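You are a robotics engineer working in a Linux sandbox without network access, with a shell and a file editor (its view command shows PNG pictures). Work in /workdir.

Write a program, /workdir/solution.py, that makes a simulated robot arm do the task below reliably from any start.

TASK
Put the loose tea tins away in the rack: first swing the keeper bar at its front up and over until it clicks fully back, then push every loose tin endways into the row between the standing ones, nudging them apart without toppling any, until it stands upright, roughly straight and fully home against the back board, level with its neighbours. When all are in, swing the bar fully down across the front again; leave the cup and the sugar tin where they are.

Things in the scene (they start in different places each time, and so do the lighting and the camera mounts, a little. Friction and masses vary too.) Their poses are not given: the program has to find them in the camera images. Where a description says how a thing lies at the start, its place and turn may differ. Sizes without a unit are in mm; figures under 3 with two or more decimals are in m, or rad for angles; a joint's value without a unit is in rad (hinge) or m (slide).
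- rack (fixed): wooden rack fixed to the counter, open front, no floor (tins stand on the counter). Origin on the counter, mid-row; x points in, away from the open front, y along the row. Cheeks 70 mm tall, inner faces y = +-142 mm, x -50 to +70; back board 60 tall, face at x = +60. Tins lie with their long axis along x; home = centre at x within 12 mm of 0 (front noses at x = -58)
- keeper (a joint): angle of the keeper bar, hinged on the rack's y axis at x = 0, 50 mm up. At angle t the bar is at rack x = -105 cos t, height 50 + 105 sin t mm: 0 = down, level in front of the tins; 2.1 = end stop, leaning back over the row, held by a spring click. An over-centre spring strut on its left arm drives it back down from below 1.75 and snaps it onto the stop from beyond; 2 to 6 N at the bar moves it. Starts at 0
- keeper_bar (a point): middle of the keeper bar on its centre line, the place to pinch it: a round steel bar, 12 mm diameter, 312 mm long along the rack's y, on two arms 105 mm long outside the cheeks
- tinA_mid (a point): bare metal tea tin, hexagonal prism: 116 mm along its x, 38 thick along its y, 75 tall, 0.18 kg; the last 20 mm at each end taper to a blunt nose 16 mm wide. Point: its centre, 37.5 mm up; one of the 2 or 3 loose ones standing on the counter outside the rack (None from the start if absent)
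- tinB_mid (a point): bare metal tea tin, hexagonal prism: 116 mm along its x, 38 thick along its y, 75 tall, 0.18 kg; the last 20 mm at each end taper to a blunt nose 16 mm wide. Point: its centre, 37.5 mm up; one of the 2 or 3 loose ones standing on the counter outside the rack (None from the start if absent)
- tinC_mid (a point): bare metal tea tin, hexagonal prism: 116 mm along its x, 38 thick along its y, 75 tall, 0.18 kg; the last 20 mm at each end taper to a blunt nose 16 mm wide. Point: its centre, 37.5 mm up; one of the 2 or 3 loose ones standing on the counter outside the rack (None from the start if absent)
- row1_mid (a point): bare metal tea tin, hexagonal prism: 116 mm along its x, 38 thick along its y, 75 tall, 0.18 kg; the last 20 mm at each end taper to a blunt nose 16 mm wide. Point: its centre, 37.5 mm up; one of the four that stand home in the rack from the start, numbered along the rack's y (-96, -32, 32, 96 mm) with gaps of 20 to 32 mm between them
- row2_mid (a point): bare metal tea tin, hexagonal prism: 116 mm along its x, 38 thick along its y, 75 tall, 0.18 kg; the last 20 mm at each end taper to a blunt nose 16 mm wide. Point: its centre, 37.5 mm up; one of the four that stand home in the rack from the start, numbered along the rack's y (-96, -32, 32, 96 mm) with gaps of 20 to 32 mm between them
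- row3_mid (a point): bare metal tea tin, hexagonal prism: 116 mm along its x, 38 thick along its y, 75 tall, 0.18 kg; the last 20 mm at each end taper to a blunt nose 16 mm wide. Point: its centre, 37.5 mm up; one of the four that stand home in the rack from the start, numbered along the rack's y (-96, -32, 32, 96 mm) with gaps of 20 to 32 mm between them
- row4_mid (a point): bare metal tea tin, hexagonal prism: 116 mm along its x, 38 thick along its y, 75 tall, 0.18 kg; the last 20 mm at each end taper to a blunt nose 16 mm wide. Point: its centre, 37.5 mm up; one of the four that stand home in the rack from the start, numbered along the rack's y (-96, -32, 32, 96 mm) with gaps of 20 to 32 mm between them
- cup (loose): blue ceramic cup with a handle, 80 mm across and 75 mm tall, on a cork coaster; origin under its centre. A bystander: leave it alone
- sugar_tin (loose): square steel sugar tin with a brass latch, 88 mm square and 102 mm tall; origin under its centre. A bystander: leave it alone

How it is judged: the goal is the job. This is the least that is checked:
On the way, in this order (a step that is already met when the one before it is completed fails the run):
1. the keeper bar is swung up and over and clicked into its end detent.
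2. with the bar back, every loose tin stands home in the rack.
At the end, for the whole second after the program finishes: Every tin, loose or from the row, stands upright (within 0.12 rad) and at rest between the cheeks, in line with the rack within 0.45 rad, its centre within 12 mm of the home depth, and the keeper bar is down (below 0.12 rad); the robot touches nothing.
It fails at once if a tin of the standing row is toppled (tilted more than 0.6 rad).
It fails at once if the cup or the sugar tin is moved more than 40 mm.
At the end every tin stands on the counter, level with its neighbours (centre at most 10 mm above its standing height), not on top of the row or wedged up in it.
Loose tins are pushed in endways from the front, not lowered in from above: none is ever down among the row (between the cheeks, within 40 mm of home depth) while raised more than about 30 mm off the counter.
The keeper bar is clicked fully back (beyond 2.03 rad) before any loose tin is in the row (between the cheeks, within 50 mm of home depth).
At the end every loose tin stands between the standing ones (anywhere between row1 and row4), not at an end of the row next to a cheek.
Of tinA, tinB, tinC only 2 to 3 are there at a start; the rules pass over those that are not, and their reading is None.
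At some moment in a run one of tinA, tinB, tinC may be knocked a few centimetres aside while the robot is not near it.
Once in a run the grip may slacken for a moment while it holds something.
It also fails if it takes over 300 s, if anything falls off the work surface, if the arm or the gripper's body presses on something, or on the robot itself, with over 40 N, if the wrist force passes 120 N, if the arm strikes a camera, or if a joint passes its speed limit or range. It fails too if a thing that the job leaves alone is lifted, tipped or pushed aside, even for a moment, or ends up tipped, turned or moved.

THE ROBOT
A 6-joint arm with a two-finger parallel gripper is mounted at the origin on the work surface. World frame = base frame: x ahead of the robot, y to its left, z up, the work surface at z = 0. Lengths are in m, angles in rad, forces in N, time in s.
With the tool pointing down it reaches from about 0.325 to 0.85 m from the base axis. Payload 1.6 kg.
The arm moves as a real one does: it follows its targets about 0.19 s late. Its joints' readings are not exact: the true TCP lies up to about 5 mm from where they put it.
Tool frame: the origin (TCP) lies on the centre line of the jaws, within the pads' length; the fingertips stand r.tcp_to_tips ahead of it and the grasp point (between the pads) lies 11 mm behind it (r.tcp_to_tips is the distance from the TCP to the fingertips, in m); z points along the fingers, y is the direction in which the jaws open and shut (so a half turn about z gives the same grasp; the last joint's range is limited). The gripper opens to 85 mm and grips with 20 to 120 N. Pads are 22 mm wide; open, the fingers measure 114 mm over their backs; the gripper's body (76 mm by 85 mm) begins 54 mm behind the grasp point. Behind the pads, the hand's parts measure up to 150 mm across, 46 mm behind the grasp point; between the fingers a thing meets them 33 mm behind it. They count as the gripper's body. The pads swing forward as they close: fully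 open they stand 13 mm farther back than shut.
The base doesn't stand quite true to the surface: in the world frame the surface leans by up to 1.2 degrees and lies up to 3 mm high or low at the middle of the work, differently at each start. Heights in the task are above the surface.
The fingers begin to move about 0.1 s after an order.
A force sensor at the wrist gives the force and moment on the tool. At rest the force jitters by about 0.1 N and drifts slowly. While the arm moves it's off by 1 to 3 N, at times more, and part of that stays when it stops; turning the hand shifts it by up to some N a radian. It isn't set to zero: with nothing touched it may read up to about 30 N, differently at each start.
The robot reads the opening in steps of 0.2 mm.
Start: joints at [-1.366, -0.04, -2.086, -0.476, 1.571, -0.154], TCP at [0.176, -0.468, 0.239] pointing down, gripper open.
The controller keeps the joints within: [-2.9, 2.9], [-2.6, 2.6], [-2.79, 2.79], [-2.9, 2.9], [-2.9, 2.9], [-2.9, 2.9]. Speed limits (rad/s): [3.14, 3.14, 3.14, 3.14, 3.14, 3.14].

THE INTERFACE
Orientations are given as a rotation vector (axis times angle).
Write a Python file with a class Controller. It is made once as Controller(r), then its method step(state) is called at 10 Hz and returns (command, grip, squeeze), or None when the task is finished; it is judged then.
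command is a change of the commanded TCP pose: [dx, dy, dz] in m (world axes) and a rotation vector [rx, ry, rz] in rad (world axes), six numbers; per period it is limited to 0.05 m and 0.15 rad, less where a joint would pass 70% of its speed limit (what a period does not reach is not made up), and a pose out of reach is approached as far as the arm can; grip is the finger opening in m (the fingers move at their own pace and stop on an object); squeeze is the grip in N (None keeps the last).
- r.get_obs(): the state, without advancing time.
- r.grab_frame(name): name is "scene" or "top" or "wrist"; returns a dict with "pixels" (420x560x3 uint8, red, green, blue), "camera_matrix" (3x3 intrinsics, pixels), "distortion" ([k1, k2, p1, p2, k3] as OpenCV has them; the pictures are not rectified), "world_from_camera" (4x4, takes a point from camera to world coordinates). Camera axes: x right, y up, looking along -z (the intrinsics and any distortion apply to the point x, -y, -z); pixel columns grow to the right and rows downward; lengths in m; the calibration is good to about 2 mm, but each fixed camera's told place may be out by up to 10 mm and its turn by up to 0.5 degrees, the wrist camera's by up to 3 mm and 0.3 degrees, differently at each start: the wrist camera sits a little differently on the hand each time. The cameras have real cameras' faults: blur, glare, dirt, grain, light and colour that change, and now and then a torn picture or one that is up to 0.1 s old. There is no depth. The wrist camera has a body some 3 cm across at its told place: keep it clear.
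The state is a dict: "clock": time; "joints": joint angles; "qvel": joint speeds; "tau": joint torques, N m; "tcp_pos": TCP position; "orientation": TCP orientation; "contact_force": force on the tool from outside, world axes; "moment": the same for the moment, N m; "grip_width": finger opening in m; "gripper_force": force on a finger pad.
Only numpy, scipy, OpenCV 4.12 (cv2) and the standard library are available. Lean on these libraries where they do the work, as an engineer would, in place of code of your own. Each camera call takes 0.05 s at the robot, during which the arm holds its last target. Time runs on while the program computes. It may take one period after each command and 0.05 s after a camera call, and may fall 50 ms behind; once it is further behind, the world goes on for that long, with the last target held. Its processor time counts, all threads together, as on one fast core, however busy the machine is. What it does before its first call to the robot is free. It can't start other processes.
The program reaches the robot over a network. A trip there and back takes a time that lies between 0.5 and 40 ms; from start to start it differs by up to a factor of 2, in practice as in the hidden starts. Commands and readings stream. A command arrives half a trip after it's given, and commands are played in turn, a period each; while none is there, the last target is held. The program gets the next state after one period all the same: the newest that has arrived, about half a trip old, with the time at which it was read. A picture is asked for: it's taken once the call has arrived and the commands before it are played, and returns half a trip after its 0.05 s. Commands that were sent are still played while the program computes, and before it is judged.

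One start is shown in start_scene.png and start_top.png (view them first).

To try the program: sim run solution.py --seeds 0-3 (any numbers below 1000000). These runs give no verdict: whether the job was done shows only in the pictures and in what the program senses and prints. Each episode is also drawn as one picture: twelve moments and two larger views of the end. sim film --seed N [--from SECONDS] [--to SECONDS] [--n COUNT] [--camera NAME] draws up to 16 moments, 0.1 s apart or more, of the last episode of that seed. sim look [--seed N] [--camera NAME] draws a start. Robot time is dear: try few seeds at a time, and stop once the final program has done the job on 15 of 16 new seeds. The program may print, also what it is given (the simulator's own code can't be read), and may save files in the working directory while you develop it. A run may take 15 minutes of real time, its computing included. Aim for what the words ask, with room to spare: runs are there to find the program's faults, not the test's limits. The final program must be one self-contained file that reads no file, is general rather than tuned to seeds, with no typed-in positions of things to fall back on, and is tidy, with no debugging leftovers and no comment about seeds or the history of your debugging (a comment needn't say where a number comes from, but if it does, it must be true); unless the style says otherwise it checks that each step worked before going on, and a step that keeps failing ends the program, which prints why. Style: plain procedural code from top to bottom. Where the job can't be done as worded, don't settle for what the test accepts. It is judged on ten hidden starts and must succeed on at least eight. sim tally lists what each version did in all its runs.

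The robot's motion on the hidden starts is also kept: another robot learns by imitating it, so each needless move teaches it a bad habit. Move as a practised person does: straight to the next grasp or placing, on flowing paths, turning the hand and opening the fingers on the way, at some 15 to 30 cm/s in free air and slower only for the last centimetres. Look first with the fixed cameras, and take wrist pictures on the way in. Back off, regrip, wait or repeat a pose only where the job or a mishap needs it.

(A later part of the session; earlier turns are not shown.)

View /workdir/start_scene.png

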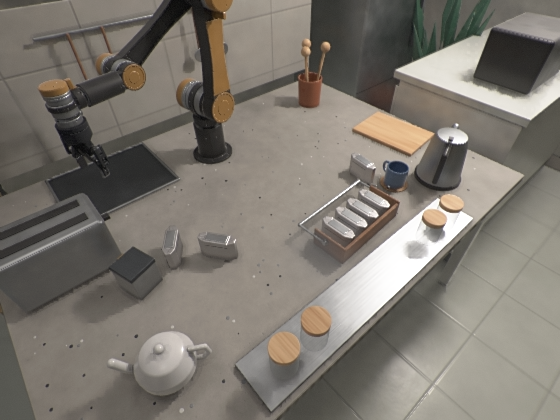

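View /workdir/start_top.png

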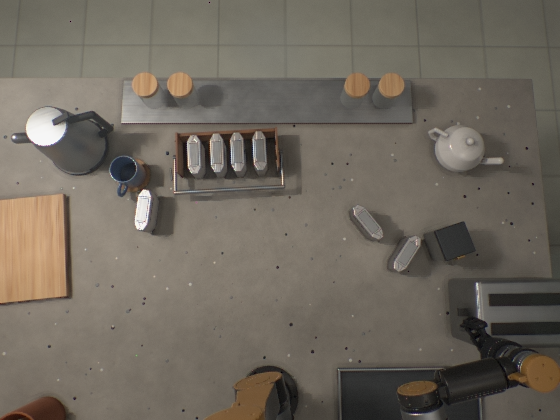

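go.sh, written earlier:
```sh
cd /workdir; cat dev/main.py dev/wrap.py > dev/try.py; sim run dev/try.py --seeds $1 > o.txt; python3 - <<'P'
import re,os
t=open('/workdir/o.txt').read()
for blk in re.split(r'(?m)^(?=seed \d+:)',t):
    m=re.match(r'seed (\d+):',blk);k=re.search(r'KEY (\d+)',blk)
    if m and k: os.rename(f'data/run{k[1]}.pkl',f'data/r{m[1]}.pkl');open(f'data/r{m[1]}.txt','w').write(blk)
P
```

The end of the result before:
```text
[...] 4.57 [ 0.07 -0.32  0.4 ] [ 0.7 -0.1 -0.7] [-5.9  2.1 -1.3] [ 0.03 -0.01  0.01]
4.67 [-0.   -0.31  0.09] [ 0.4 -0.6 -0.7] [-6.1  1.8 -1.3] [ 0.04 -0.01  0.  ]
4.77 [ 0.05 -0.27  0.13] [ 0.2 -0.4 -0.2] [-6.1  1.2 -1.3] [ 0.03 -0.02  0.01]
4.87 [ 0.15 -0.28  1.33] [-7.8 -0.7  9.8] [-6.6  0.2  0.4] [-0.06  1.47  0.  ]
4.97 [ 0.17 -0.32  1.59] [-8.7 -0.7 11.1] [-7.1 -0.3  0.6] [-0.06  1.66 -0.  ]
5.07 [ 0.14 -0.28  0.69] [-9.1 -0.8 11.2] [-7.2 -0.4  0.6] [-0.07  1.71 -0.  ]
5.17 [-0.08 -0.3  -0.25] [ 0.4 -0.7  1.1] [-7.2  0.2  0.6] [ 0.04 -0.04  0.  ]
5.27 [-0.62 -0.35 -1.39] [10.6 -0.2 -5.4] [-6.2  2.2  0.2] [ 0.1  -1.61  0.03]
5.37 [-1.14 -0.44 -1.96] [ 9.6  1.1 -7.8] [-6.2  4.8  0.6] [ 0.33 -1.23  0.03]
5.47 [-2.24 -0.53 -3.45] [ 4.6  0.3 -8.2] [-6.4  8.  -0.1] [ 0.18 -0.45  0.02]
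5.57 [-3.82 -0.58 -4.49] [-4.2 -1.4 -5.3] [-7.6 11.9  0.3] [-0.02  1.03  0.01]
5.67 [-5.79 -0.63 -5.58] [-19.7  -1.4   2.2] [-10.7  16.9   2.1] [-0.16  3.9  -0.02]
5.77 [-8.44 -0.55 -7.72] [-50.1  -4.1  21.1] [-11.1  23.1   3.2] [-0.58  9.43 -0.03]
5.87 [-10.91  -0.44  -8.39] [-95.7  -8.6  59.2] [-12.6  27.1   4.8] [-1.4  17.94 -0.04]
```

```bash
cd /workdir/dev; python3 -c "
from c import *
from main import *
log,fr,w=run(0)
for st,q,g,n in log:
    o=Rotation.from_rotvec(st['orientation'])*hand_rotation(q[3]).inv()
    print('%.2f'%st['clock'],st['joints'][:5].round(3),st['qvel'][1:4].round(2),st['tau'][1:5].round(1),(o.as_rotvec()*1e3).round(1)[:2])
"
```

```text
0.00 [-1.365 -0.038 -2.089 -0.473  1.57 ] [-0. -0. -0.] [-15.   16.6  -4.3   0. ] [6.3 1.6]
0.61 [-1.365 -0.038 -2.089 -0.473  1.571] [ 0. -0.  0.] [-17.9  15.   -4.6  -0. ] [6.3 1.6]
0.71 [-1.364 -0.042 -2.094 -0.478  1.569] [-0.09 -0.11 -0.07] [-21.8  12.7  -4.9   0.2] [2.8 2.7]
0.81 [-1.352 -0.057 -2.111 -0.484  1.569] [-0.2  -0.23 -0.06] [-20.8  13.   -5.    0.4] [-1.2  1.6]
0.91 [-1.328 -0.082 -2.139 -0.489  1.569] [-0.3  -0.33 -0.04] [-19.5  13.1  -5.    0.3] [-3.3  0.9]
1.01 [-1.293 -0.115 -2.174 -0.492  1.569] [-0.35 -0.38 -0.03] [-17.9  13.4  -5.    0.2] [-3.8  0.6]
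1.11 [-1.25  -0.152 -2.212 -0.494  1.569] [-0.36 -0.38 -0.01] [-16.3  13.6  -5.    0.1] [-4.2  0.4]
1.21 [-1.202 -0.187 -2.249 -0.495  1.569] [-0.35 -0.35 -0.01] [-14.9  13.7  -5.1  -0.1] [-4.3  0.2]
1.31 [-1.15  -0.22  -2.282 -0.495  1.569] [-0.31 -0.32  0.  ] [-13.8  13.7  -5.1  -0.3] [-4.3 -0.1]
1.41 [-1.094 -0.25  -2.312 -0.495  1.569] [-0.27 -0.28 -0.  ] [-12.8  13.7  -5.1  -0.3] [-4.4  0. ]
1.51 [-1.035 -0.275 -2.337 -0.495  1.572] [-0.23 -0.24 -0.01] [-12.   13.7  -5.1  -0.3] [-2.9 -2.7]
1.61 [-0.974 -0.295 -2.359 -0.497  1.571] [-0.18 -0.2  -0.02] [-11.3  13.7  -5.1  -0.3] [-2.8 -2.4]
1.71 [-0.91  -0.31  -2.376 -0.5    1.571] [-0.11 -0.15 -0.04] [-10.7  13.7  -5.1  -0.3] [-2.7 -2.1]
1.81 [-0.843 -0.318 -2.39  -0.505  1.57 ] [-0.05 -0.11 -0.06] [-10.4  13.7  -5.1  -0.3] [-2.6 -1.8]
1.91 [-0.775 -0.319 -2.399 -0.512  1.57 ] [-0.   -0.07 -0.08] [-5.8 13.9 -5.2 -0.3] [-2.6 -1.4]
2.01 [-0.705 -0.315 -2.404 -0.522  1.57 ] [ 0.08 -0.03 -0.11] [-3.1 13.5 -5.  -0.3] [-3.9 -2.6]
2.11 [-0.635 -0.303 -2.405 -0.535  1.569] [ 0.15 -0.   -0.14] [-3.2 15.2 -4.9 -0.3] [-3.8 -2.3]
2.21 [-0.565 -0.284 -2.404 -0.549  1.569] [ 0.22  0.04 -0.15] [-4.1 20.1 -5.2 -0.3] [-1.8  0.6]
2.31 [-0.496 -0.259 -2.395 -0.565  1.569] [ 0.28  0.11 -0.17] [-4.4 19.3 -5.1 -0.3] [-1.7  1.3]
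2.41 [-0.428 -0.229 -2.382 -0.582  1.568] [ 0.33  0.15 -0.17] [-5.1 19.2 -5.1 -0.4] [-1.8  1.7]
2.51 [-0.363 -0.193 -2.365 -0.599  1.568] [ 0.37  0.2  -0.17] [-5.9 19.  -5.1 -0.3] [-1.9  2.2]
2.61 [-0.299 -0.154 -2.343 -0.616  1.568] [ 0.41  0.24 -0.16] [-6.8 18.9 -5.1 -0.3] [-1.9  2.6]
2.71 [-0.238 -0.111 -2.316 -0.631  1.568] [ 0.44  0.29 -0.14] [-7.8 18.7 -5.  -0.3] [-2.  3.]
2.81 [-0.18  -0.066 -2.285 -0.645  1.568] [ 0.46  0.33 -0.12] [-8.9 18.6 -5.  -0.3] [-2.1  3.4]
2.91 [-0.125 -0.019 -2.249 -0.656  1.568] [ 0.47  0.37 -0.1 ] [-10.3  18.4  -5.   -0.3] [-2.3  3.7]
3.01 [-0.075  0.028 -2.21  -0.663  1.568] [ 0.45  0.39 -0.06] [-11.9  18.1  -5.   -0.3] [-2.4  4. ]
3.11 [-0.032  0.07  -2.173 -0.668  1.568] [ 0.4   0.35 -0.05] [-13.2  17.6  -5.   -0.3] [-2.6  4.2]
3.21 [ 0.     0.106 -2.143 -0.675  1.568] [ 0.32  0.24 -0.09] [-13.9  17.1  -5.   -0.3] [-2.7  4. ]
3.39 [ 0.028  0.151 -2.122 -0.698  1.567] [ 0.15  0.04 -0.12] [-15.2  17.7  -5.1  -0.4] [-4.2  3.9]
3.49 [ 0.033  0.164 -2.121 -0.713  1.566] [ 0.13 -0.01 -0.2 ] [-14.6  11.4  -5.1  -0.4] [-4.9  0.9]
3.67 [ 0.037  0.185 -2.134 -0.748  1.565] [ 0.09 -0.08 -0.18] [-14.7  11.8  -5.2  -0.3] [-5.6  0.8]
3.77 [ 0.039  0.198 -2.145 -0.773  1.565] [ 0.18 -0.14 -0.32] [-13.2  10.7  -4.9  -0.3] [-5.8 -0.6]
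3.87 [ 0.041  0.221 -2.16  -0.81   1.565] [ 0.27 -0.15 -0.42] [-14.1  10.9  -5.   -0.3] [-5.9  0.1]
3.97 [ 0.043  0.251 -2.175 -0.854  1.565] [ 0.32 -0.14 -0.46] [-14.9  10.6  -5.   -0.3] [-5.9  0.5]
4.07 [ 0.044  0.284 -2.188 -0.901  1.565] [ 0.35 -0.13 -0.47] [-15.4  10.2  -5.1  -0.3] [-5.9  0.8]
4.17 [ 0.045  0.32  -2.2   -0.949  1.565] [ 0.37 -0.11 -0.48] [-15.9   9.8  -5.1  -0.3] [-5.9  0.8]
4.27 [ 0.046  0.358 -2.21  -0.997  1.565] [ 0.39 -0.09 -0.48] [-16.3   9.3  -5.1  -0.3] [-5.9  0.9]
4.37 [ 0.047  0.398 -2.218 -1.044  1.565] [ 0.39 -0.07 -0.46] [-17.3   8.8  -5.1  -0.3] [-5.9  1. ]
4.47 [ 0.047  0.435 -2.225 -1.087  1.565] [ 0.34 -0.05 -0.38] [-18.9   8.6  -5.2  -0.3] [-6.   1.6]
4.57 [ 0.048  0.462 -2.228 -1.118  1.565] [ 0.21 -0.02 -0.23] [-19.6   8.4  -5.2  -0.4] [-5.9  2.1]
4.67 [ 0.048  0.477 -2.23  -1.134  1.565] [ 0.08 -0.01 -0.1 ] [-19.    8.   -5.2  -0.3] [-6.1  1.8]
4.77 [ 0.049  0.482 -2.231 -1.14   1.565] [ 0.03 -0.   -0.04] [-18.3   7.7  -5.1  -0.4] [-6.1  1.2]
4.87 [ 0.049  0.483 -2.231 -1.143  1.564] [ 0.   -0.01 -0.02] [-14.9   8.4  -4.8  -0.3] [-6.6  0.2]
4.97 [ 0.049  0.483 -2.231 -1.144  1.564] [ 0. -0. -0.] [-14.4   8.5  -4.7  -0.4] [-7.1 -0.3]
5.07 [ 0.049  0.483 -2.232 -1.144  1.564] [-0.  0.  0.] [-16.    8.5  -4.5  -0.4] [-7.2 -0.4]
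5.17 [ 0.049  0.483 -2.231 -1.143  1.564] [-0.03  0.    0.07] [-28.3   9.3  -2.9  -0.4] [-7.2  0.2]
5.27 [ 0.049  0.473 -2.23  -1.129  1.565] [-0.17  0.02  0.21] [-30.9   9.9  -2.5  -0.3] [-6.2  2.2]
5.37 [ 0.048  0.45  -2.226 -1.099  1.565] [-0.28  0.07  0.38] [-32.   11.5  -3.3  -0.3] [-6.2  4.8]
5.47 [ 0.048  0.42  -2.216 -1.056  1.565] [-0.31  0.13  0.48] [-31.7  15.2  -4.2  -0.3] [-6.4  8. ]
5.57 [ 0.047  0.39  -2.199 -1.006  1.564] [-0.28  0.2   0.52] [-31.1  19.6  -5.4  -0.3] [-7.6 11.9]
5.67 [ 0.047  0.365 -2.176 -0.953  1.561] [-0.22  0.25  0.52] [-28.9  25.5  -7.1  -0.2] [-10.7  16.9]
5.77 [ 0.045  0.347 -2.148 -0.901  1.561] [-0.15  0.3   0.51] [-22.   33.3  -9.5  -0.1] [-11.1  23.1]
5.87 [ 0.043  0.335 -2.116 -0.852  1.559] [-0.1   0.36  0.46] [ -5.9  39.7 -11.7   0.4] [-12.6  27.1]
```

```bash
cd /workdir/dev; python3 - <<'E'
s=open('main.py').read()
a=s.index('def swing_bar');b=s.index('def open_keeper')
s=s[:a]+'''def swing_bar(arm, world, start, stop):
    """Pinch the bar from just above, swing it and let go; returns the angle to which it was held."""
    reached = start
    if (yield from descend(arm, hand_at_bar(world.rack, start))) and (yield from pinch(arm, BAR_WIDTH, BAR_SQUEEZE)):
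        hinge = np.r_[to_world(world.rack, [0, 0, HINGE_Z - PAD_CENTRE]), world.rack[3]]
        angle, speed, give, settled = start, 0.0, 0.0, 0
        for _ in range(100):
            x, _, z = to_local(hinge, arm.state["tcp_pos"])
            if not holding(arm, BAR_WIDTH):
                break
            reached = np.arctan2(z, -x)
            strain = force(arm, world) @ [-np.cos(reached), 0, np.sin(reached)]
            give += 0.9e-5 * strain
            left = abs(stop - angle) * BAR_ARM
            speed = min(speed + 0.02, 0.08 * np.clip(1.3 - abs(strain) / 40, 0, 1), stopping_speed(left))
            angle += np.sign(stop - start) * speed * PERIOD / BAR_ARM
            print('   t %.2f %.2f strain %.1f give %.1f r %.1f' % (angle, reached, strain, give * 1e3, np.hypot(x, z) * 1e3), force(arm, world))  #DBG
            yield from command(arm, hand_at_bar(world.rack, angle, give))
            settled += left < 1e-4
            if settled > 2:
                break
    yield from let_go(arm, BAR_OPENING, 0.020)
    print('swing reached', reached)  #DBG
    return reached


'''+s[b:]
s=s.replace('''def hand_at_bar(rack, angle, above=0.0):
    z = HINGE_Z + BAR_ARM * np.sin(angle) - PAD_CENTRE + above
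    return hand_over(rack, -BAR_ARM * np.cos(angle), z, -np.pi / 2)''','''def hand_at_bar(rack, angle, outward=0.0, above=0.0):
    radius = BAR_ARM + outward
    return hand_over(rack, -radius * np.cos(angle), HINGE_Z + radius * np.sin(angle) - PAD_CENTRE + above, -np.pi / 2)''')
s=s.replace("BAR_STOP, 0.05)","BAR_STOP, above=0.05)").replace("0.0, 0.09)","0.0, above=0.09)").replace("BAR_SQUEEZE = 80, 30","BAR_SQUEEZE = 80, 20")
open('main.py','w').write(s)
E
bash go.sh 0; cat ../o.txt
```

```text
seed 0: ran (50.42 s, 0.42 s of it while the program computed)
  peaks (forces smoothed over 0.04 s; joint_speed as a share of its limit): {'wrist_N': 31.83, 'joint_speed': 0.37}
  printed:
    KEY 360159
    3.2 row fit [ 0.6163  0.0887 -0.0008 -0.1284] 0.9728260869565217
    3.5 row fit [ 0.6156  0.0882  0.0002 -0.1275] 0.9212962962962963
    5.0    t 0.02 0.03 strain 9.1 give 0.1 r 104.8 [-8.7518 -1.5232 11.0833]
    5.0    t 0.06 0.03 strain 9.6 give 0.2 r 104.8 [-9.2254 -1.7476 11.4914]
    5.2    t 0.11 0.03 strain 8.2 give 0.2 r 104.8 [-7.8955 -1.4215  9.449 ]
    5.2    t 0.19 0.04 strain -9.0 give 0.2 r 105.1 [ 8.8884  4.2109 -3.5655]
    5.3    t 0.27 0.08 strain -11.7 give 0.1 r 105.3 [11.3025  2.4958 -5.329 ]
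    5.5    t 0.34 0.13 strain -11.2 give -0.0 r 105.4 [10.4213  2.8812 -6.4853]
    5.5    t 0.42 0.19 strain -11.3 give -0.1 r 105.5 [10.1993  2.8712 -6.8691]
    5.7    t 0.49 0.26 strain -12.4 give -0.3 r 105.5 [10.5908  2.752  -8.4268]
    5.8    t 0.57 0.33 strain -13.9 give -0.4 r 105.5 [11.3008  2.542  -9.8013]
    5.8    t 0.64 0.40 strain -15.6 give -0.5 r 105.5 [ 11.9799   2.8987 -11.6378]
    6.0    t 0.70 0.47 strain -17.8 give -0.7 r 105.3 [ 13.2447   3.3586 -13.1357]
    6.0    t 0.77 0.54 strain -15.1 give -0.8 r 105.2 [  9.913   2.922 -12.845]
    6.2    t 0.85 0.59 strain -7.0 give -0.9 r 105.3 [ 2.6615  0.3112 -8.5504]
    6.2    t 0.92 0.66 strain 4.8 give -0.8 r 105.4 [-7.8289 -2.8634 -2.2258]
    6.3    t 0.99 0.74 strain 19.6 give -0.7 r 105.6 [-18.6964  -5.5023   8.6429]
    6.5    t 1.03 0.82 strain 29.8 give -0.4 r 105.8 [-25.5893  -7.3029  16.9658]
    6.5    t 1.07 0.91 strain 29.5 give -0.1 r 106.3 [-23.9667  -8.0817  18.643 ]
    6.7    t 1.13 0.97 strain 8.0 give -0.1 r 106.9 [-9.3811 -3.5478  3.3376]
    6.8    t 1.21 1.02 strain 7.3 give 0.0 r 107.2 [-8.993  -2.9832  3.0332]
    6.8    t 1.29 1.07 strain 9.1 give 0.1 r 107.5 [-9.4915 -3.3675  5.1569]
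    7.0    t 1.36 1.14 strain 11.3 give 0.2 r 107.9 [-10.745   -3.5874   7.5122]
    7.0    t 1.44 1.21 strain 11.9 give 0.3 r 108.4 [-9.9964 -3.8154  8.9588]
    7.2    t 1.51 1.29 strain 11.9 give 0.4 r 109.0 [-9.1218 -2.7675  9.7623]
    7.2    t 1.59 1.36 strain 10.7 give 0.5 r 109.5 [-8.3613 -2.4912  9.2033]
    7.3    t 1.67 1.44 strain 11.0 give 0.6 r 110.1 [-6.5529 -1.889  10.2639]
    7.5    t 1.74 1.51 strain 6.7 give 0.7 r 110.6 [-4.4595 -0.8853  6.4565]
    7.5    t 1.82 1.58 strain 6.0 give 0.7 r 110.2 [-4.0635 -0.5552  6.0571]
    7.7    t 1.90 1.65 strain 4.2 give 0.8 r 109.8 [-3.9295 -1.0145  4.5168]
    7.8    t 1.97 1.73 strain 4.0 give 0.8 r 109.4 [-3.1277 -0.3982  4.5137]
    7.8    t 2.05 1.80 strain 3.7 give 0.8 r 109.0 [-1.6353  0.431   4.2261]
    8.0    t 2.09 1.88 strain 3.2 give 0.9 r 108.5 [-1.4214  2.1453  3.766 ]
    8.1    t 2.09 1.95 strain 2.0 give 0.9 r 108.1 [-0.7475  3.7677  2.4776]
    8.2    t 2.09 2.02 strain 1.8 give 0.9 r 107.7 [-0.548   4.6876  2.205 ]
    8.2    t 2.09 2.05 strain 1.5 give 0.9 r 107.5 [-0.209   5.3294  1.8402]
    8.7 swing reached 2.0528927389620053
    8.9    option 0 [ 0.3362 -0.275  -0.0003 -0.3998] room 0.121 0.4 0.99
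    8.9    option 1 [ 0.5715 -0.3714 -0.0003  1.7145] room 0.046 0.71 1.61
    8.9    option 1 [ 0.5715 -0.3714 -0.0003 -1.4271] room 0.059 0.59 1.05
    8.9    option 2 [ 0.4099  0.3439 -0.0003  0.4116] room 0.169 0.26 0.87
    11.4 tin fit [0.4087 0.3344 0.0004 0.4106] 0.8678944110870361 1.0
    11.7 tin fit [0.4088 0.334  0.0002 0.4062] 0.8417422771453857 1.0
    13.0 hold [ 0.0271 -0.0011 -0.0534] 0.013204888297357331 0.9387755102040817
    13.0 slot 2 3 0.0704290622903211 0.07599999999999998
    18.5 push [-0.0676  0.0758  0.0472] [-17.6439  -1.5937   7.9212]
    19.4   row 1 [ -3.4 -39.8  -7.7] -0.002 0.63 0.91
    19.4   row 2 [-2.2 20.4 -6.2] -0.026 0.6 0.85
    19.4   row 3 [-0.9 63.4  2.4] -0.094 0.62 0.95
    19.4   row 4 [ -0.5 108.2   4.2] -0.275 0.69 0.99
    19.4    option 0 [ 0.3362 -0.275  -0.0003 -0.3975] room 0.121 0.4 0.92
    19.4    option 1 [ 0.5715 -0.3715 -0.0003  1.714 ] room 0.046 0.71 1.42
    19.4    option 1 [ 0.5715 -0.3715 -0.0003 -1.4276] room 0.059 0.59 1.2
    21.7 tin fit [ 0.3384 -0.2756 -0.0052 -0.4062] 0.8213302493095398 1.0
    22.0 tin fit [ 0.3385 -0.2754 -0.0048 -0.3919] 0.8659615516662598 1.0
    23.4 hold [ 0.0248 -0.0017 -0.0505] 0.032249535680467456 0.9148936170212766
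    23.4 slot 0 1 -0.06915387094881074 -0.07600000000000001
    29.5 push [-0.0664 -0.0758  0.047 ] [-19.071    0.5038   9.822 ]
    30.4   row 0 [   1.5 -110.8    4.6] 0.225 0.67 0.88
    30.4   row 1 [  0.7 -70.3   1.3] 0.153 0.62 0.92
    30.4   row 2 [  0.5 -28.9   0.6] 0.052 0.64 0.83
    30.4   row 3 [-1.1 25.3 -1.1] -0.023 0.64 0.94
    30.4   row 4 [ 0.2 63.6  4.5] -0.09 0.63 0.96
    30.4    option 0 [ 0.5715 -0.3713 -0.0003  1.7126] room 0.046 0.77 1.37
    30.4    option 0 [ 0.5715 -0.3713 -0.0003 -1.429 ] room 0.059 0.65 1.13
    32.6 tin fit [ 0.5755 -0.3697 -0.003  -1.4291] 0.8413993716239929 0.7608695652173914
    32.9 tin fit [ 0.5757 -0.369  -0.004  -1.4236] 0.8563709855079651 0.7717391304347826
    34.2 hold [ 0.0244 -0.0008 -0.0587] 0.008236531499430821 0.8979591836734694
    34.2 slot 1 3 0.0 0.0
    41.2 push [-0.0672 -0.0006  0.0474] [-17.182   -1.1039   7.9199]
    42.1   row 0 [  -0.7 -130.5   -6.2] 0.04 0.48 0.9
    42.1   row 1 [  0.  -89.4  -1.6] 0.049 0.41 0.69
    42.1   row 2 [ -1.  -52.2  -8.1] 0.044 0.39 0.83
    42.1   row 3 [-0.1 -6.9  1.6] -0.088 0.62 0.99
    42.1   row 4 [-1.3 34.5 -1.2] -0.189 0.52 0.87
    42.1   row 5 [-3.2 76.8 -8.1] -0.18 0.4 0.94
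    42.1   row 6 [ -0.6 111.9   4.1] -0.169 0.67 0.97
    45.0    t 2.08 2.09 strain 2.3 give 0.0 r 108.7 [2.5312 0.662  1.1978]
    45.1    t 2.04 2.09 strain 3.8 give 0.1 r 108.7 [3.2995 0.6033 2.4677]
    45.2    t 1.99 2.09 strain 8.5 give 0.1 r 108.7 [7.5835 1.5207 5.4621]
    45.3    t 1.91 2.07 strain 8.7 give 0.2 r 108.7 [8.1502 4.1009 5.3971]
    45.4    t 1.83 2.04 strain 8.6 give 0.3 r 108.8 [9.863  5.1015 4.6169]
    45.5    t 1.76 1.99 strain 8.5 give 0.4 r 109.1 [8.2205 4.2094 5.6961]
    45.6    t 1.68 1.92 strain 9.3 give 0.4 r 109.5 [8.458  3.4377 6.7873]
    45.7    t 1.60 1.86 strain 9.8 give 0.5 r 109.9 [7.3384 2.9976 8.0542]
    45.8    t 1.53 1.78 strain 10.5 give 0.6 r 110.1 [6.3217 2.1336 9.4222]
    45.9    t 1.45 1.71 strain 9.2 give 0.7 r 109.6 [4.4127 1.0512 8.7022]
    46.0    t 1.38 1.63 strain 8.6 give 0.8 r 109.1 [3.309  0.6279 8.3815]
    46.1    t 1.30 1.56 strain 8.1 give 0.9 r 108.6 [1.7155 0.181  8.1428]
    46.2    t 1.22 1.48 strain 7.3 give 0.9 r 108.1 [0.8504 0.3656 7.3902]
    46.3    t 1.15 1.40 strain 6.0 give 1.0 r 107.6 [ 0.4575 -0.0023  6.1286]
    46.4    t 1.07 1.32 strain 4.6 give 1.0 r 107.1 [-0.6346  0.4816  4.6037]
    46.5    t 1.00 1.24 strain 1.4 give 1.0 r 106.6 [0.3024 1.1078 1.5385]
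    46.6    t 0.92 1.16 strain 0.2 give 1.0 r 106.4 [ 1.0019 -0.078   0.6493]
    46.7    t 0.84 1.09 strain -1.1 give 1.0 r 106.7 [ 0.4146  0.0048 -1.0457]
    46.8    t 0.77 1.01 strain -0.6 give 1.0 r 107.0 [ 0.363   0.2683 -0.5119]
    46.9    t 0.69 0.94 strain 1.4 give 1.0 r 107.2 [-0.5763 -2.2492  1.3291]
    47.0    t 0.61 0.87 strain -2.4 give 1.0 r 107.1 [ 1.9634 -3.7123 -1.5123]
    47.1    t 0.54 0.80 strain -6.0 give 1.0 r 107.4 [ 4.1944 -5.1439 -4.308 ]
    47.2    t 0.46 0.73 strain -5.3 give 0.9 r 107.5 [ 4.0518 -5.3059 -3.4914]
    47.3    t 0.39 0.66 strain 0.8 give 0.9 r 107.3 [-0.3224 -6.528   0.8498]
    47.4    t 0.31 0.58 strain 1.0 give 0.9 r 107.0 [-0.4742 -5.8752  1.1806]
    47.5    t 0.23 0.51 strain -1.4 give 0.9 r 106.7 [ 1.5114 -5.7478 -0.2423]
    47.6    t 0.16 0.44 strain -1.7 give 0.9 r 106.3 [ 2.0436 -6.2908  0.2515]
    47.7    t 0.08 0.36 strain -1.4 give 0.9 r 105.9 [ 1.7153 -5.3866  0.5167]
    47.8    t 0.03 0.29 strain -1.4 give 0.9 r 105.5 [ 1.5907 -5.3341  0.5234]
    47.9    t 0.03 0.21 strain -1.3 give 0.9 r 105.2 [ 1.3437 -4.1997  0.1301]
    48.0    t 0.03 0.14 strain -1.8 give 0.8 r 105.1 [ 1.8698 -4.7372  0.4685]
    48.1    t 0.03 0.10 strain -1.8 give 0.8 r 104.9 [ 1.8631 -4.7388  0.5482]
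    48.5 swing reached 0.09876121998224598
seed 0 drawn, picture: /workdir/pics/film_25_0.png
1 run
```

View /workdir/pics/film_25_0.png

```bash
cd /workdir/dev; python3 lg.py 0 12 19.6;  python3 lg.py 0 37 41.5; python3 -c "
from c import *
log,fr,w=run(0)
W=[(t,f['pixels']) for t,n,f in fr if n=='wrist'];print([round(t,1) for t,_ in W])
im=[W[i][1] for i in (3,4,5,9,12,13)]
cv2.imwrite('../m.png',np.vstack([np.hstack(im[:3]),np.hstack(im[3:])])[:,:,::-1])
print([(round(l[0]['clock'],1),l[0]['gripper_force'].round() if 0 else round(l[0]['gripper_force'])) for l in log if 'carry' in l[3] and l[0]['gripper_force']<70])"
```

View /workdir/m.png

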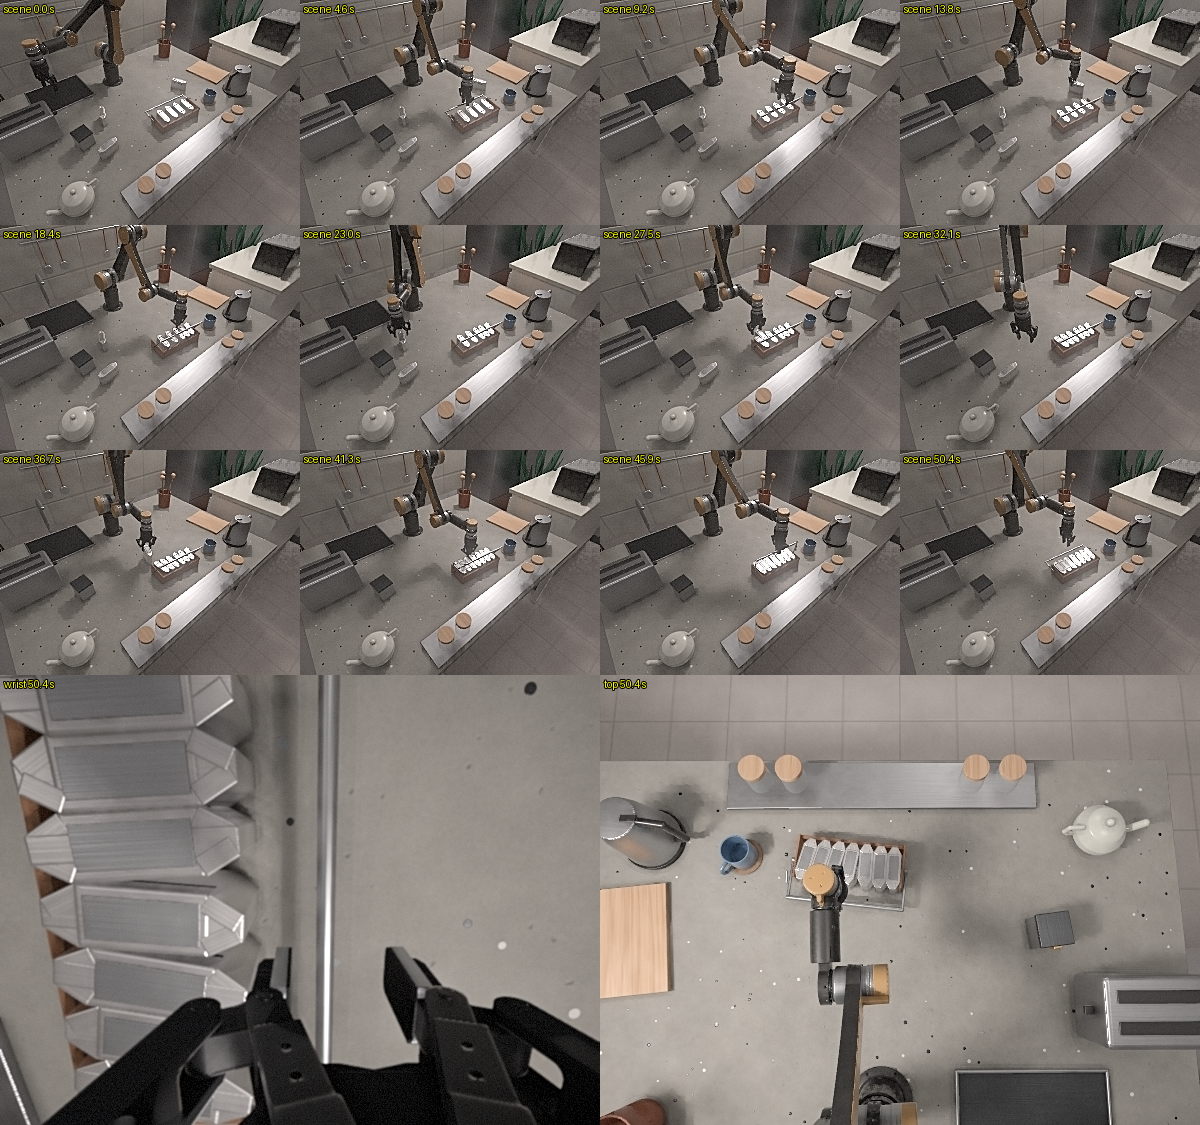

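```text
12.02 c -257.7  207.7  105.3 h0.53 m -257.2  209.4  147.1 F  -1.0  -1.3   0.2 w 62.0 g 0 fetch/descend/steer
12.12 c -257.9  206.9   91.3 h0.53 m -257.4  208.6  136.1 F  -0.9  -1.1   0.4 w 62.0 g 0 fetch/descend/steer
12.22 c -258.1  206.1   77.3 h0.53 m -257.6  207.8  123.1 F  -1.2  -1.2   0.5 w 62.0 g 0 fetch/descend/steer
12.32 c -258.2  205.3   63.4 h0.54 m -257.7  207.0  109.5 F  -1.0  -0.8  -0.2 w 62.0 g 0 fetch/descend/steer
12.42 c -258.3  204.7   53.7 h0.54 m -257.9  206.1   95.6 F  -1.9  -0.4  -0.0 w 62.0 g 0 fetch/descend/steer
12.52 c -258.4  204.5   50.6 h0.54 m -258.1  205.3   81.7 F  -1.3  -0.3  -0.3 w 62.0 g 0 fetch/descend/steer
12.62 c -258.4  204.5   50.6 h0.54 m -258.4  204.4   69.0 F  -1.3  -0.8   0.2 w 62.0 g 0 fetch/pinch/wait
12.72 c -258.4  204.5   50.6 h0.54 m -258.7  203.6   60.0 F  -1.4  -1.2  -0.7 w 62.0 g 0 fetch/pinch/wait
12.82 c -258.4  204.5   50.6 h0.54 m -258.7  203.3   55.7 F  -1.2  -1.1  -0.5 w 53.7 g 0 fetch/pinch/wait
12.92 c -258.4  204.5   50.6 h0.54 m -258.6  203.4   54.2 F  -1.8  -0.4   0.2 w 38.7 g 0 fetch/pinch/wait
13.02 c -257.4  203.2   53.1 h0.54 m -258.0  203.7   54.5 F  -3.3  -3.0   8.9 w 37.0 g 83 carry_in
13.20 c -254.3  198.5   56.6 h0.53 m -257.9  203.8   54.5 F  -3.4  -2.8   9.1 w 37.0 g 83 carry_in
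13.30 c -249.6  190.8   59.4 h0.52 m -257.7  203.5   54.5 F  -1.6   0.3   3.3 w 37.0 g 83 carry_in
13.40 c -244.6  181.5   59.8 h0.50 m -257.3  200.6   54.8 F  -1.5  -0.7  -2.3 w 37.0 g 82 carry_in
13.50 c -238.3  168.5   60.5 h0.45 m -254.3  195.9   57.6 F  -1.5  -0.5  -1.9 w 37.0 g 82 carry_in
13.60 c -231.3  153.0   61.3 h0.38 m -249.8  189.0   60.3 F  -1.5  -0.5  -2.1 w 37.0 g 82 carry_in
13.70 c -224.5  137.7   62.0 h0.31 m -244.6  179.4   61.7 F  -1.2  -0.6  -1.8 w 37.0 g 82 carry_in
13.80 c -217.6  123.0   62.8 h0.23 m -238.8  166.7   62.3 F  -1.8  -1.7  -1.3 w 37.0 g 82 carry_in
13.90 c -211.3  111.0   63.3 h0.17 m -232.1  152.4   63.2 F  -1.7  -1.4  -1.5 w 37.0 g 82 carry_in
14.00 c -204.4   99.8   62.2 h0.11 m -225.3  137.7   63.9 F  -1.4  -0.4  -0.9 w 37.0 g 82 carry_in
14.10 c -194.6   87.4   60.8 h0.05 m -218.6  123.8   64.6 F  -1.5  -0.5  -0.7 w 37.0 g 82 carry_in
14.20 c -184.2   78.5   59.8 h0.01 m -212.0  111.3   64.8 F  -1.3  -0.4  -1.6 w 37.0 g 82 carry_in
14.30 c -173.9   73.5   59.1 h0.00 m -204.2   99.3   64.7 F  -1.1  -0.2  -1.4 w 37.0 g 82 carry_in
14.40 c -160.2   71.5   58.4 h-0.00 m -196.1   87.9   63.4 F  -0.9  -1.6  -2.3 w 37.0 g 82 carry_in
14.50 c -150.7   71.5   58.0 h0.00 m -185.5   79.5   62.9 F  -1.2  -0.3  -1.4 w 37.0 g 82 carry_in
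14.60 c -144.7   71.5   57.8 h0.00 m -173.9   74.0   62.2 F  -1.1  -0.3  -1.7 w 37.0 g 82 carry_in
14.70 c -138.9   71.5   57.6 h0.00 m -162.1   70.7   61.5 F  -0.4  -0.9  -2.0 w 37.0 g 82 carry_in
14.80 c -133.0   71.5   57.4 h0.00 m -152.8   69.3   60.9 F  -0.9  -0.7  -1.5 w 37.0 g 82 carry_in
14.90 c -127.3   72.3   57.2 h0.00 m -146.0   69.9   60.5 F  -1.3  -0.7  -2.0 w 37.0 g 82 carry_in
15.00 c -121.5   73.2   57.0 h0.00 m -140.1   70.6   60.2 F  -1.2  -0.8  -2.0 w 37.0 g 82 carry_in
15.10 c -115.7   74.1   56.8 h0.00 m -134.4   71.0   59.9 F  -1.4  -0.2  -1.4 w 37.0 g 82 carry_in
15.20 c -109.9   75.0   56.6 h0.00 m -128.1   70.8   59.7 F  -1.3  -1.1  -1.8 w 37.0 g 82 carry_in
15.30 c -104.2   75.9   56.4 h0.00 m -122.3   71.6   59.5 F  -1.4  -0.8  -2.0 w 37.0 g 82 carry_in
15.40 c  -98.4   76.9   56.2 h0.00 m -116.4   72.4   59.4 F  -1.3  -0.8  -1.5 w 37.0 g 82 carry_in
15.50 c  -92.6   77.1   55.9 h0.00 m -110.6   73.3   59.2 F  -1.1  -1.0  -1.5 w 37.0 g 82 carry_in
15.60 c  -86.7   77.1   55.7 h0.00 m -104.8   74.2   59.0 F  -0.9  -1.1  -1.5 w 37.0 g 82 carry_in
15.70 c  -80.9   77.1   55.5 h0.00 m  -99.0   74.9   58.8 F  -1.2  -0.7  -1.6 w 37.0 g 82 carry_in
15.80 c  -78.1   77.1   55.4 h0.00 m  -93.2   75.3   58.5 F  -1.2  -0.4  -1.8 w 37.0 g 82 carry_in
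15.90 c  -78.1   77.1   55.4 h0.00 m  -87.4   75.4   58.3 F  -0.9  -0.7  -1.9 w 37.0 g 82 carry_in/wait
16.00 c  -78.1   77.1   55.4 h0.00 m  -82.3   74.5   57.9 F  -1.0  -0.8  -1.7 w 37.0 g 82 let_go/wait
16.10 c  -78.1   77.1   55.4 h0.00 m  -79.5   74.0   57.7 F  -2.6  -4.3  -1.1 w 37.0 g 82 let_go/wait
16.20 c  -86.3   77.1   53.9 h0.00 m  -78.2   75.1   58.3 F  -0.7  -0.8  -0.3 w 45.4 g 0 push_home/glide/steer
16.30 c -100.1   77.1   51.4 h0.00 m  -78.1   76.5   58.6 F  -0.8  -0.8  -0.1 w 50.1 g 0 push_home/glide/steer
16.40 c -113.9   77.1   48.9 h0.00 m  -79.9   76.1   57.5 F  -0.8  -0.8   0.1 w 50.1 g 0 push_home/glide/steer
16.50 c -125.0   77.1   46.9 h0.00 m  -87.4   74.6   55.3 F  -0.3  -0.6   0.1 w 50.1 g 0 push_home/glide/steer
16.60 c -130.0   77.1   46.0 h0.00 m  -98.9   74.5   53.2 F  -1.1  -0.9   0.2 w 50.1 g 0 push_home/glide/steer
16.70 c -130.0   77.1   46.0 h0.00 m -111.6   75.7   51.0 F  -1.7  -0.0  -0.1 w 50.1 g 0 push_home/steer
16.80 c -130.0   77.1   46.0 h0.00 m -121.6   76.3   49.3 F  -1.4   0.4   0.2 w 50.1 g 0 push_home/steer
16.90 c -130.0   77.1   46.0 h0.00 m -126.9   76.1   48.6 F  -0.8  -0.3   0.0 w 41.8 g 0 push_home/steer
17.00 c -130.0   77.1   46.0 h0.00 m -128.8   75.9   48.5 F  -1.0  -0.6   0.1 w 26.6 g 0 push_home/steer
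17.10 c -122.0   77.1   46.0 h0.00 m -129.5   75.7   48.5 F  -0.8  -0.3   0.2 w 11.7 g 0 push_home/glide/steer
17.20 c -114.0   77.1   46.0 h0.00 m -129.7   75.6   48.6 F  -0.9  -0.6   0.1 w 0.2 g 0 push_home/glide/steer
17.30 c -106.0   77.1   46.0 h0.00 m -128.1   76.0   49.2 F  -1.9  -0.4   0.2 w 0.0 g 0 push_home/glide/steer
17.40 c  -98.0   77.1   46.0 h0.00 m -122.2   76.3   49.5 F  -1.6  -0.5   0.1 w 0.0 g 0 push_home/glide/steer
17.50 c  -90.0   77.1   46.0 h0.00 m -114.9   76.2   49.2 F  -2.0  -0.1   0.3 w 0.0 g 0 push_home/glide/steer
17.60 c  -82.0   77.1   46.0 h0.00 m -107.0   76.0   49.0 F  -1.9  -0.3  -0.2 w 0.0 g 0 push_home/glide/steer
17.70 c  -74.0   77.1   46.0 h0.00 m  -99.0   75.8   48.8 F  -2.2  -0.5   0.4 w 0.0 g 0 push_home/glide/steer
17.80 c  -70.0   77.1   46.0 h0.00 m  -91.0   75.6   48.7 F  -1.5  -0.3   0.7 w 0.0 g 0 push_home/glide/steer
17.90 c  -68.8   77.1   46.0 h0.00 m  -82.9   75.6   48.6 F  -1.5   0.0   0.2 w 0.0 g 0 push_home/steer
18.00 c  -67.6   77.1   46.0 h0.00 m  -76.2   75.5   48.6 F  -1.8  -0.0   0.3 w 0.0 g 0 push_home/steer
18.10 c  -66.4   77.1   46.0 h0.00 m  -71.9   75.5   48.6 F  -1.7  -0.6   0.2 w 0.0 g 0 push_home/steer
18.20 c  -65.2   77.1   46.0 h0.00 m  -69.6   75.5   48.6 F  -1.9  -0.7   0.1 w 0.0 g 0 push_home/steer
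18.30 c  -64.0   77.1   46.0 h0.00 m  -68.0   75.5   48.5 F  -1.7  -0.7   0.7 w 0.0 g 1 push_home/steer
18.40 c  -62.8   77.1   46.0 h0.00 m  -67.7   75.6   47.9 F -11.6  -0.9   5.1 w -0.0 g 5 push_home/steer
18.50 c  -69.9   77.1   47.6 h0.00 m  -67.6   75.8   47.2 F -18.5  -1.9   8.1 w 0.0 g 9 push_home/glide/steer
18.60 c  -79.2   77.1   49.4 h0.00 m  -67.5   76.0   46.6 F -24.5  -1.5  10.4 w 0.0 g 11 push_home/glide/steer
18.70 c  -84.9   77.1   58.9 h0.00 m  -67.7   75.9   46.7 F  -9.2   0.2   1.0 w -0.0 g 4 push_home/steer
18.80 c  -86.3   77.1   75.5 h0.00 m  -70.2   74.8   49.1 F  -0.6   0.0   0.1 w 0.0 g 0 push_home/steer
18.90 c  -85.4   77.1   95.5 h0.00 m  -76.3   73.8   53.5 F  -0.9  -0.5  -0.5 w 0.0 g 0 push_home/steer
19.00 c  -84.6   77.1  115.5 h0.00 m  -81.4   74.4   63.3 F  -1.4  -1.4  -0.6 w 0.0 g 0 push_home/steer
19.10 c  -83.7   77.1  135.5 h0.00 m  -84.2   75.4   78.0 F  -1.1  -0.7   0.2 w 0.0 g 0 push_home/steer
19.20 c  -82.9   77.1  154.4 h0.00 m  -85.2   75.2   95.1 F  -1.5  -0.8   0.5 w 0.0 g 0 push_home/steer
19.30 c  -82.3   77.1  167.4 h0.00 m  -84.6   75.4  114.4 F  -1.8  -0.6   0.1 w 0.0 g 0 push_home/steer
19.40 c  -84.5   70.0  177.0 h-0.00 m  -83.8   75.6  133.9 F  -1.1  -0.9  -0.7 w 0.0 g 0 fetch/come_down/glide/steer
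37.03 c -177.6   -2.8   65.1 h0.00 m -195.6  -41.9   70.3 F  -0.7  -0.8  -2.2 w 36.7 g 82 carry_in
37.13 c -162.6    0.7   64.0 h0.00 m -193.5  -27.1   69.5 F  -1.6  -0.4  -2.4 w 36.7 g 82 carry_in
37.23 c -150.7    0.8   63.5 h0.00 m -187.4  -15.5   68.6 F  -1.5   0.0  -1.9 w 36.7 g 82 carry_in
37.33 c -143.9    0.8   63.2 h0.00 m -177.3   -7.6   67.8 F  -0.9   0.4  -1.8 w 36.7 g 82 carry_in
37.43 c -138.0    0.8   63.0 h0.00 m -165.3   -3.3   67.0 F  -0.6  -0.3  -2.2 w 36.7 g 82 carry_in
37.53 c -132.0    0.8   62.8 h0.00 m -154.9   -1.2   66.4 F  -0.8  -0.7  -2.5 w 36.7 g 82 carry_in
37.63 c -126.0    0.8   62.6 h0.00 m -146.7   -0.3   66.0 F  -1.0  -0.5  -2.2 w 36.7 g 82 carry_in
37.73 c -120.1    0.8   62.4 h0.00 m -139.7   -0.2   65.6 F  -0.8  -0.4  -1.8 w 36.7 g 82 carry_in
37.83 c -114.1    0.8   62.1 h0.00 m -133.3   -0.3   65.4 F  -1.1  -0.3  -1.9 w 36.7 g 82 carry_in
37.93 c -108.1    0.8   61.9 h0.00 m -127.0   -0.5   65.1 F  -1.3  -0.6  -1.8 w 36.7 g 82 carry_in
38.03 c -102.2    0.8   61.7 h0.00 m -120.9   -1.3   64.9 F  -1.7  -0.5  -2.1 w 36.7 g 82 carry_in
38.13 c  -96.2    0.8   61.5 h0.00 m -115.0   -0.9   64.6 F  -2.7  -1.0  -1.8 w 36.7 g 82 carry_in
38.23 c  -90.2    0.8   61.3 h0.00 m -109.1   -0.5   64.3 F  -2.0  -1.2  -1.7 w 36.7 g 82 carry_in
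38.33 c  -84.3    0.8   61.1 h0.00 m -103.0   -0.6   64.1 F  -1.9  -0.9  -2.1 w 36.7 g 82 carry_in
38.43 c  -78.3    0.8   60.9 h0.00 m  -96.9   -0.3   64.1 F  -1.5  -1.0  -1.7 w 36.7 g 82 carry_in
38.53 c  -75.4    0.8   60.7 h0.00 m  -91.0   -0.4   63.9 F  -1.9  -0.4  -1.6 w 36.7 g 82 carry_in
38.63 c  -75.4    0.8   60.7 h0.00 m  -85.1   -0.7   63.6 F  -2.8  -0.9  -2.3 w 36.7 g 83 carry_in/wait
38.73 c  -75.4    0.8   60.7 h0.00 m  -80.0   -1.7   63.2 F  -3.2  -1.2  -2.0 w 36.7 g 82 let_go/wait
38.83 c  -75.4    0.8   60.7 h0.00 m  -76.7   -2.4   63.2 F  -2.6  -1.1  -1.8 w 36.7 g 82 let_go/wait
38.93 c  -83.5    0.8   58.6 h0.00 m  -75.1   -1.8   63.8 F  -0.7  -0.3   0.3 w 45.2 g 0 push_home/glide/steer
39.03 c  -97.0    0.8   54.9 h0.00 m  -75.0    0.1   64.1 F  -1.5   3.3  -0.4 w 49.9 g 0 push_home/glide/steer
39.13 c -110.5    0.8   51.3 h0.00 m  -76.9   -0.3   62.9 F  -0.4  -0.2   0.0 w 50.1 g 0 push_home/glide/steer
39.23 c -122.9    0.8   47.9 h0.00 m  -84.8   -1.0   59.9 F  -1.2   0.1  -0.1 w 50.1 g 0 push_home/glide/steer
39.33 c -129.5    0.8   46.1 h0.00 m  -96.1   -1.1   56.7 F  -1.2   0.1   0.6 w 50.1 g 0 push_home/glide/steer
39.43 c -130.0    0.8   46.0 h0.00 m -108.6   -0.4   53.3 F  -1.5  -0.4   0.4 w 50.1 g 0 push_home/steer
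39.53 c -130.0    0.8   46.0 h0.00 m -119.4   -0.2   50.4 F  -1.5  -0.3  -0.2 w 50.1 g 0 push_home/steer
39.63 c -130.0    0.8   46.0 h0.00 m -125.8   -0.4   49.0 F  -1.0  -0.2   0.2 w 41.8 g 0 push_home/steer
39.73 c -130.0    0.8   46.0 h0.00 m -128.4   -0.5   48.6 F  -1.0  -0.5   0.2 w 26.6 g 0 push_home/steer
39.83 c -122.0    0.8   46.0 h0.00 m -129.3   -0.6   48.6 F  -0.8  -0.3   0.0 w 11.7 g 0 push_home/glide/steer
39.93 c -114.0    0.8   46.0 h0.00 m -129.6   -0.6   48.6 F  -0.9  -0.2   0.3 w 0.2 g 0 push_home/glide/steer
40.03 c -106.0    0.8   46.0 h0.00 m -127.9   -0.3   49.2 F  -1.6  -0.1  -0.1 w 0.0 g 0 push_home/glide/steer
40.13 c  -98.0    0.8   46.0 h0.00 m -122.0    0.1   49.4 F  -1.3  -0.1  -0.1 w 0.0 g 0 push_home/glide/steer
40.23 c  -90.0    0.8   46.0 h0.00 m -115.1   -0.0   49.0 F  -4.2  -0.5   1.4 w 0.0 g 1 push_home/glide/steer
40.33 c  -82.0    0.8   46.0 h0.00 m -107.8   -0.1   48.4 F  -6.9  -0.4   2.3 w -0.0 g 3 push_home/glide/steer
40.43 c  -74.0    0.8   46.0 h0.00 m  -99.6   -0.3   48.4 F  -3.7  -0.4  -0.1 w 0.0 g 1 push_home/glide/steer
40.53 c  -70.0    0.8   46.0 h0.00 m  -91.2   -0.5   48.5 F  -2.3  -0.5  -0.4 w 0.0 g 1 push_home/glide/steer
40.63 c  -68.8    0.8   46.0 h0.00 m  -83.0   -0.6   48.6 F  -2.4  -0.6  -0.3 w 0.0 g 1 push_home/steer
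40.73 c  -67.6    0.8   46.0 h0.00 m  -76.1   -0.7   48.7 F  -2.0  -0.7  -0.2 w 0.0 g 1 push_home/steer
40.83 c  -66.4    0.8   46.0 h0.00 m  -71.8   -0.8   48.7 F  -2.1  -0.3  -0.4 w 0.0 g 1 push_home/steer
40.93 c  -65.2    0.8   46.0 h0.00 m  -69.5   -0.8   48.6 F  -2.2  -0.3  -0.0 w 0.0 g 1 push_home/steer
41.03 c  -64.0    0.8   46.0 h0.00 m  -67.9   -0.8   48.6 F  -2.4  -0.4   0.1 w 0.0 g 1 push_home/steer
41.13 c  -62.8    0.8   46.0 h0.00 m  -67.3   -0.7   48.2 F -10.9  -0.7   4.9 w 0.0 g 5 push_home/steer
41.23 c  -69.9    0.8   47.6 h0.00 m  -67.2   -0.6   47.4 F -18.0  -1.4   7.9 w -0.0 g 8 push_home/glide/steer
41.33 c  -79.2    0.8   49.4 h0.00 m  -67.1   -0.6   46.7 F -23.6  -0.7  10.0 w -0.0 g 11 push_home/glide/steer
41.43 c  -84.9    0.8   58.9 h0.00 m  -67.4   -0.7   46.8 F  -6.8  -0.3  -0.8 w -0.0 g 3 push_home/steer
[3.2, 3.5, 11.4, 11.7, 13.0, 19.4, 21.7, 22.0, 23.4, 30.4, 32.6, 32.9, 34.2, 42.1]
[]
```

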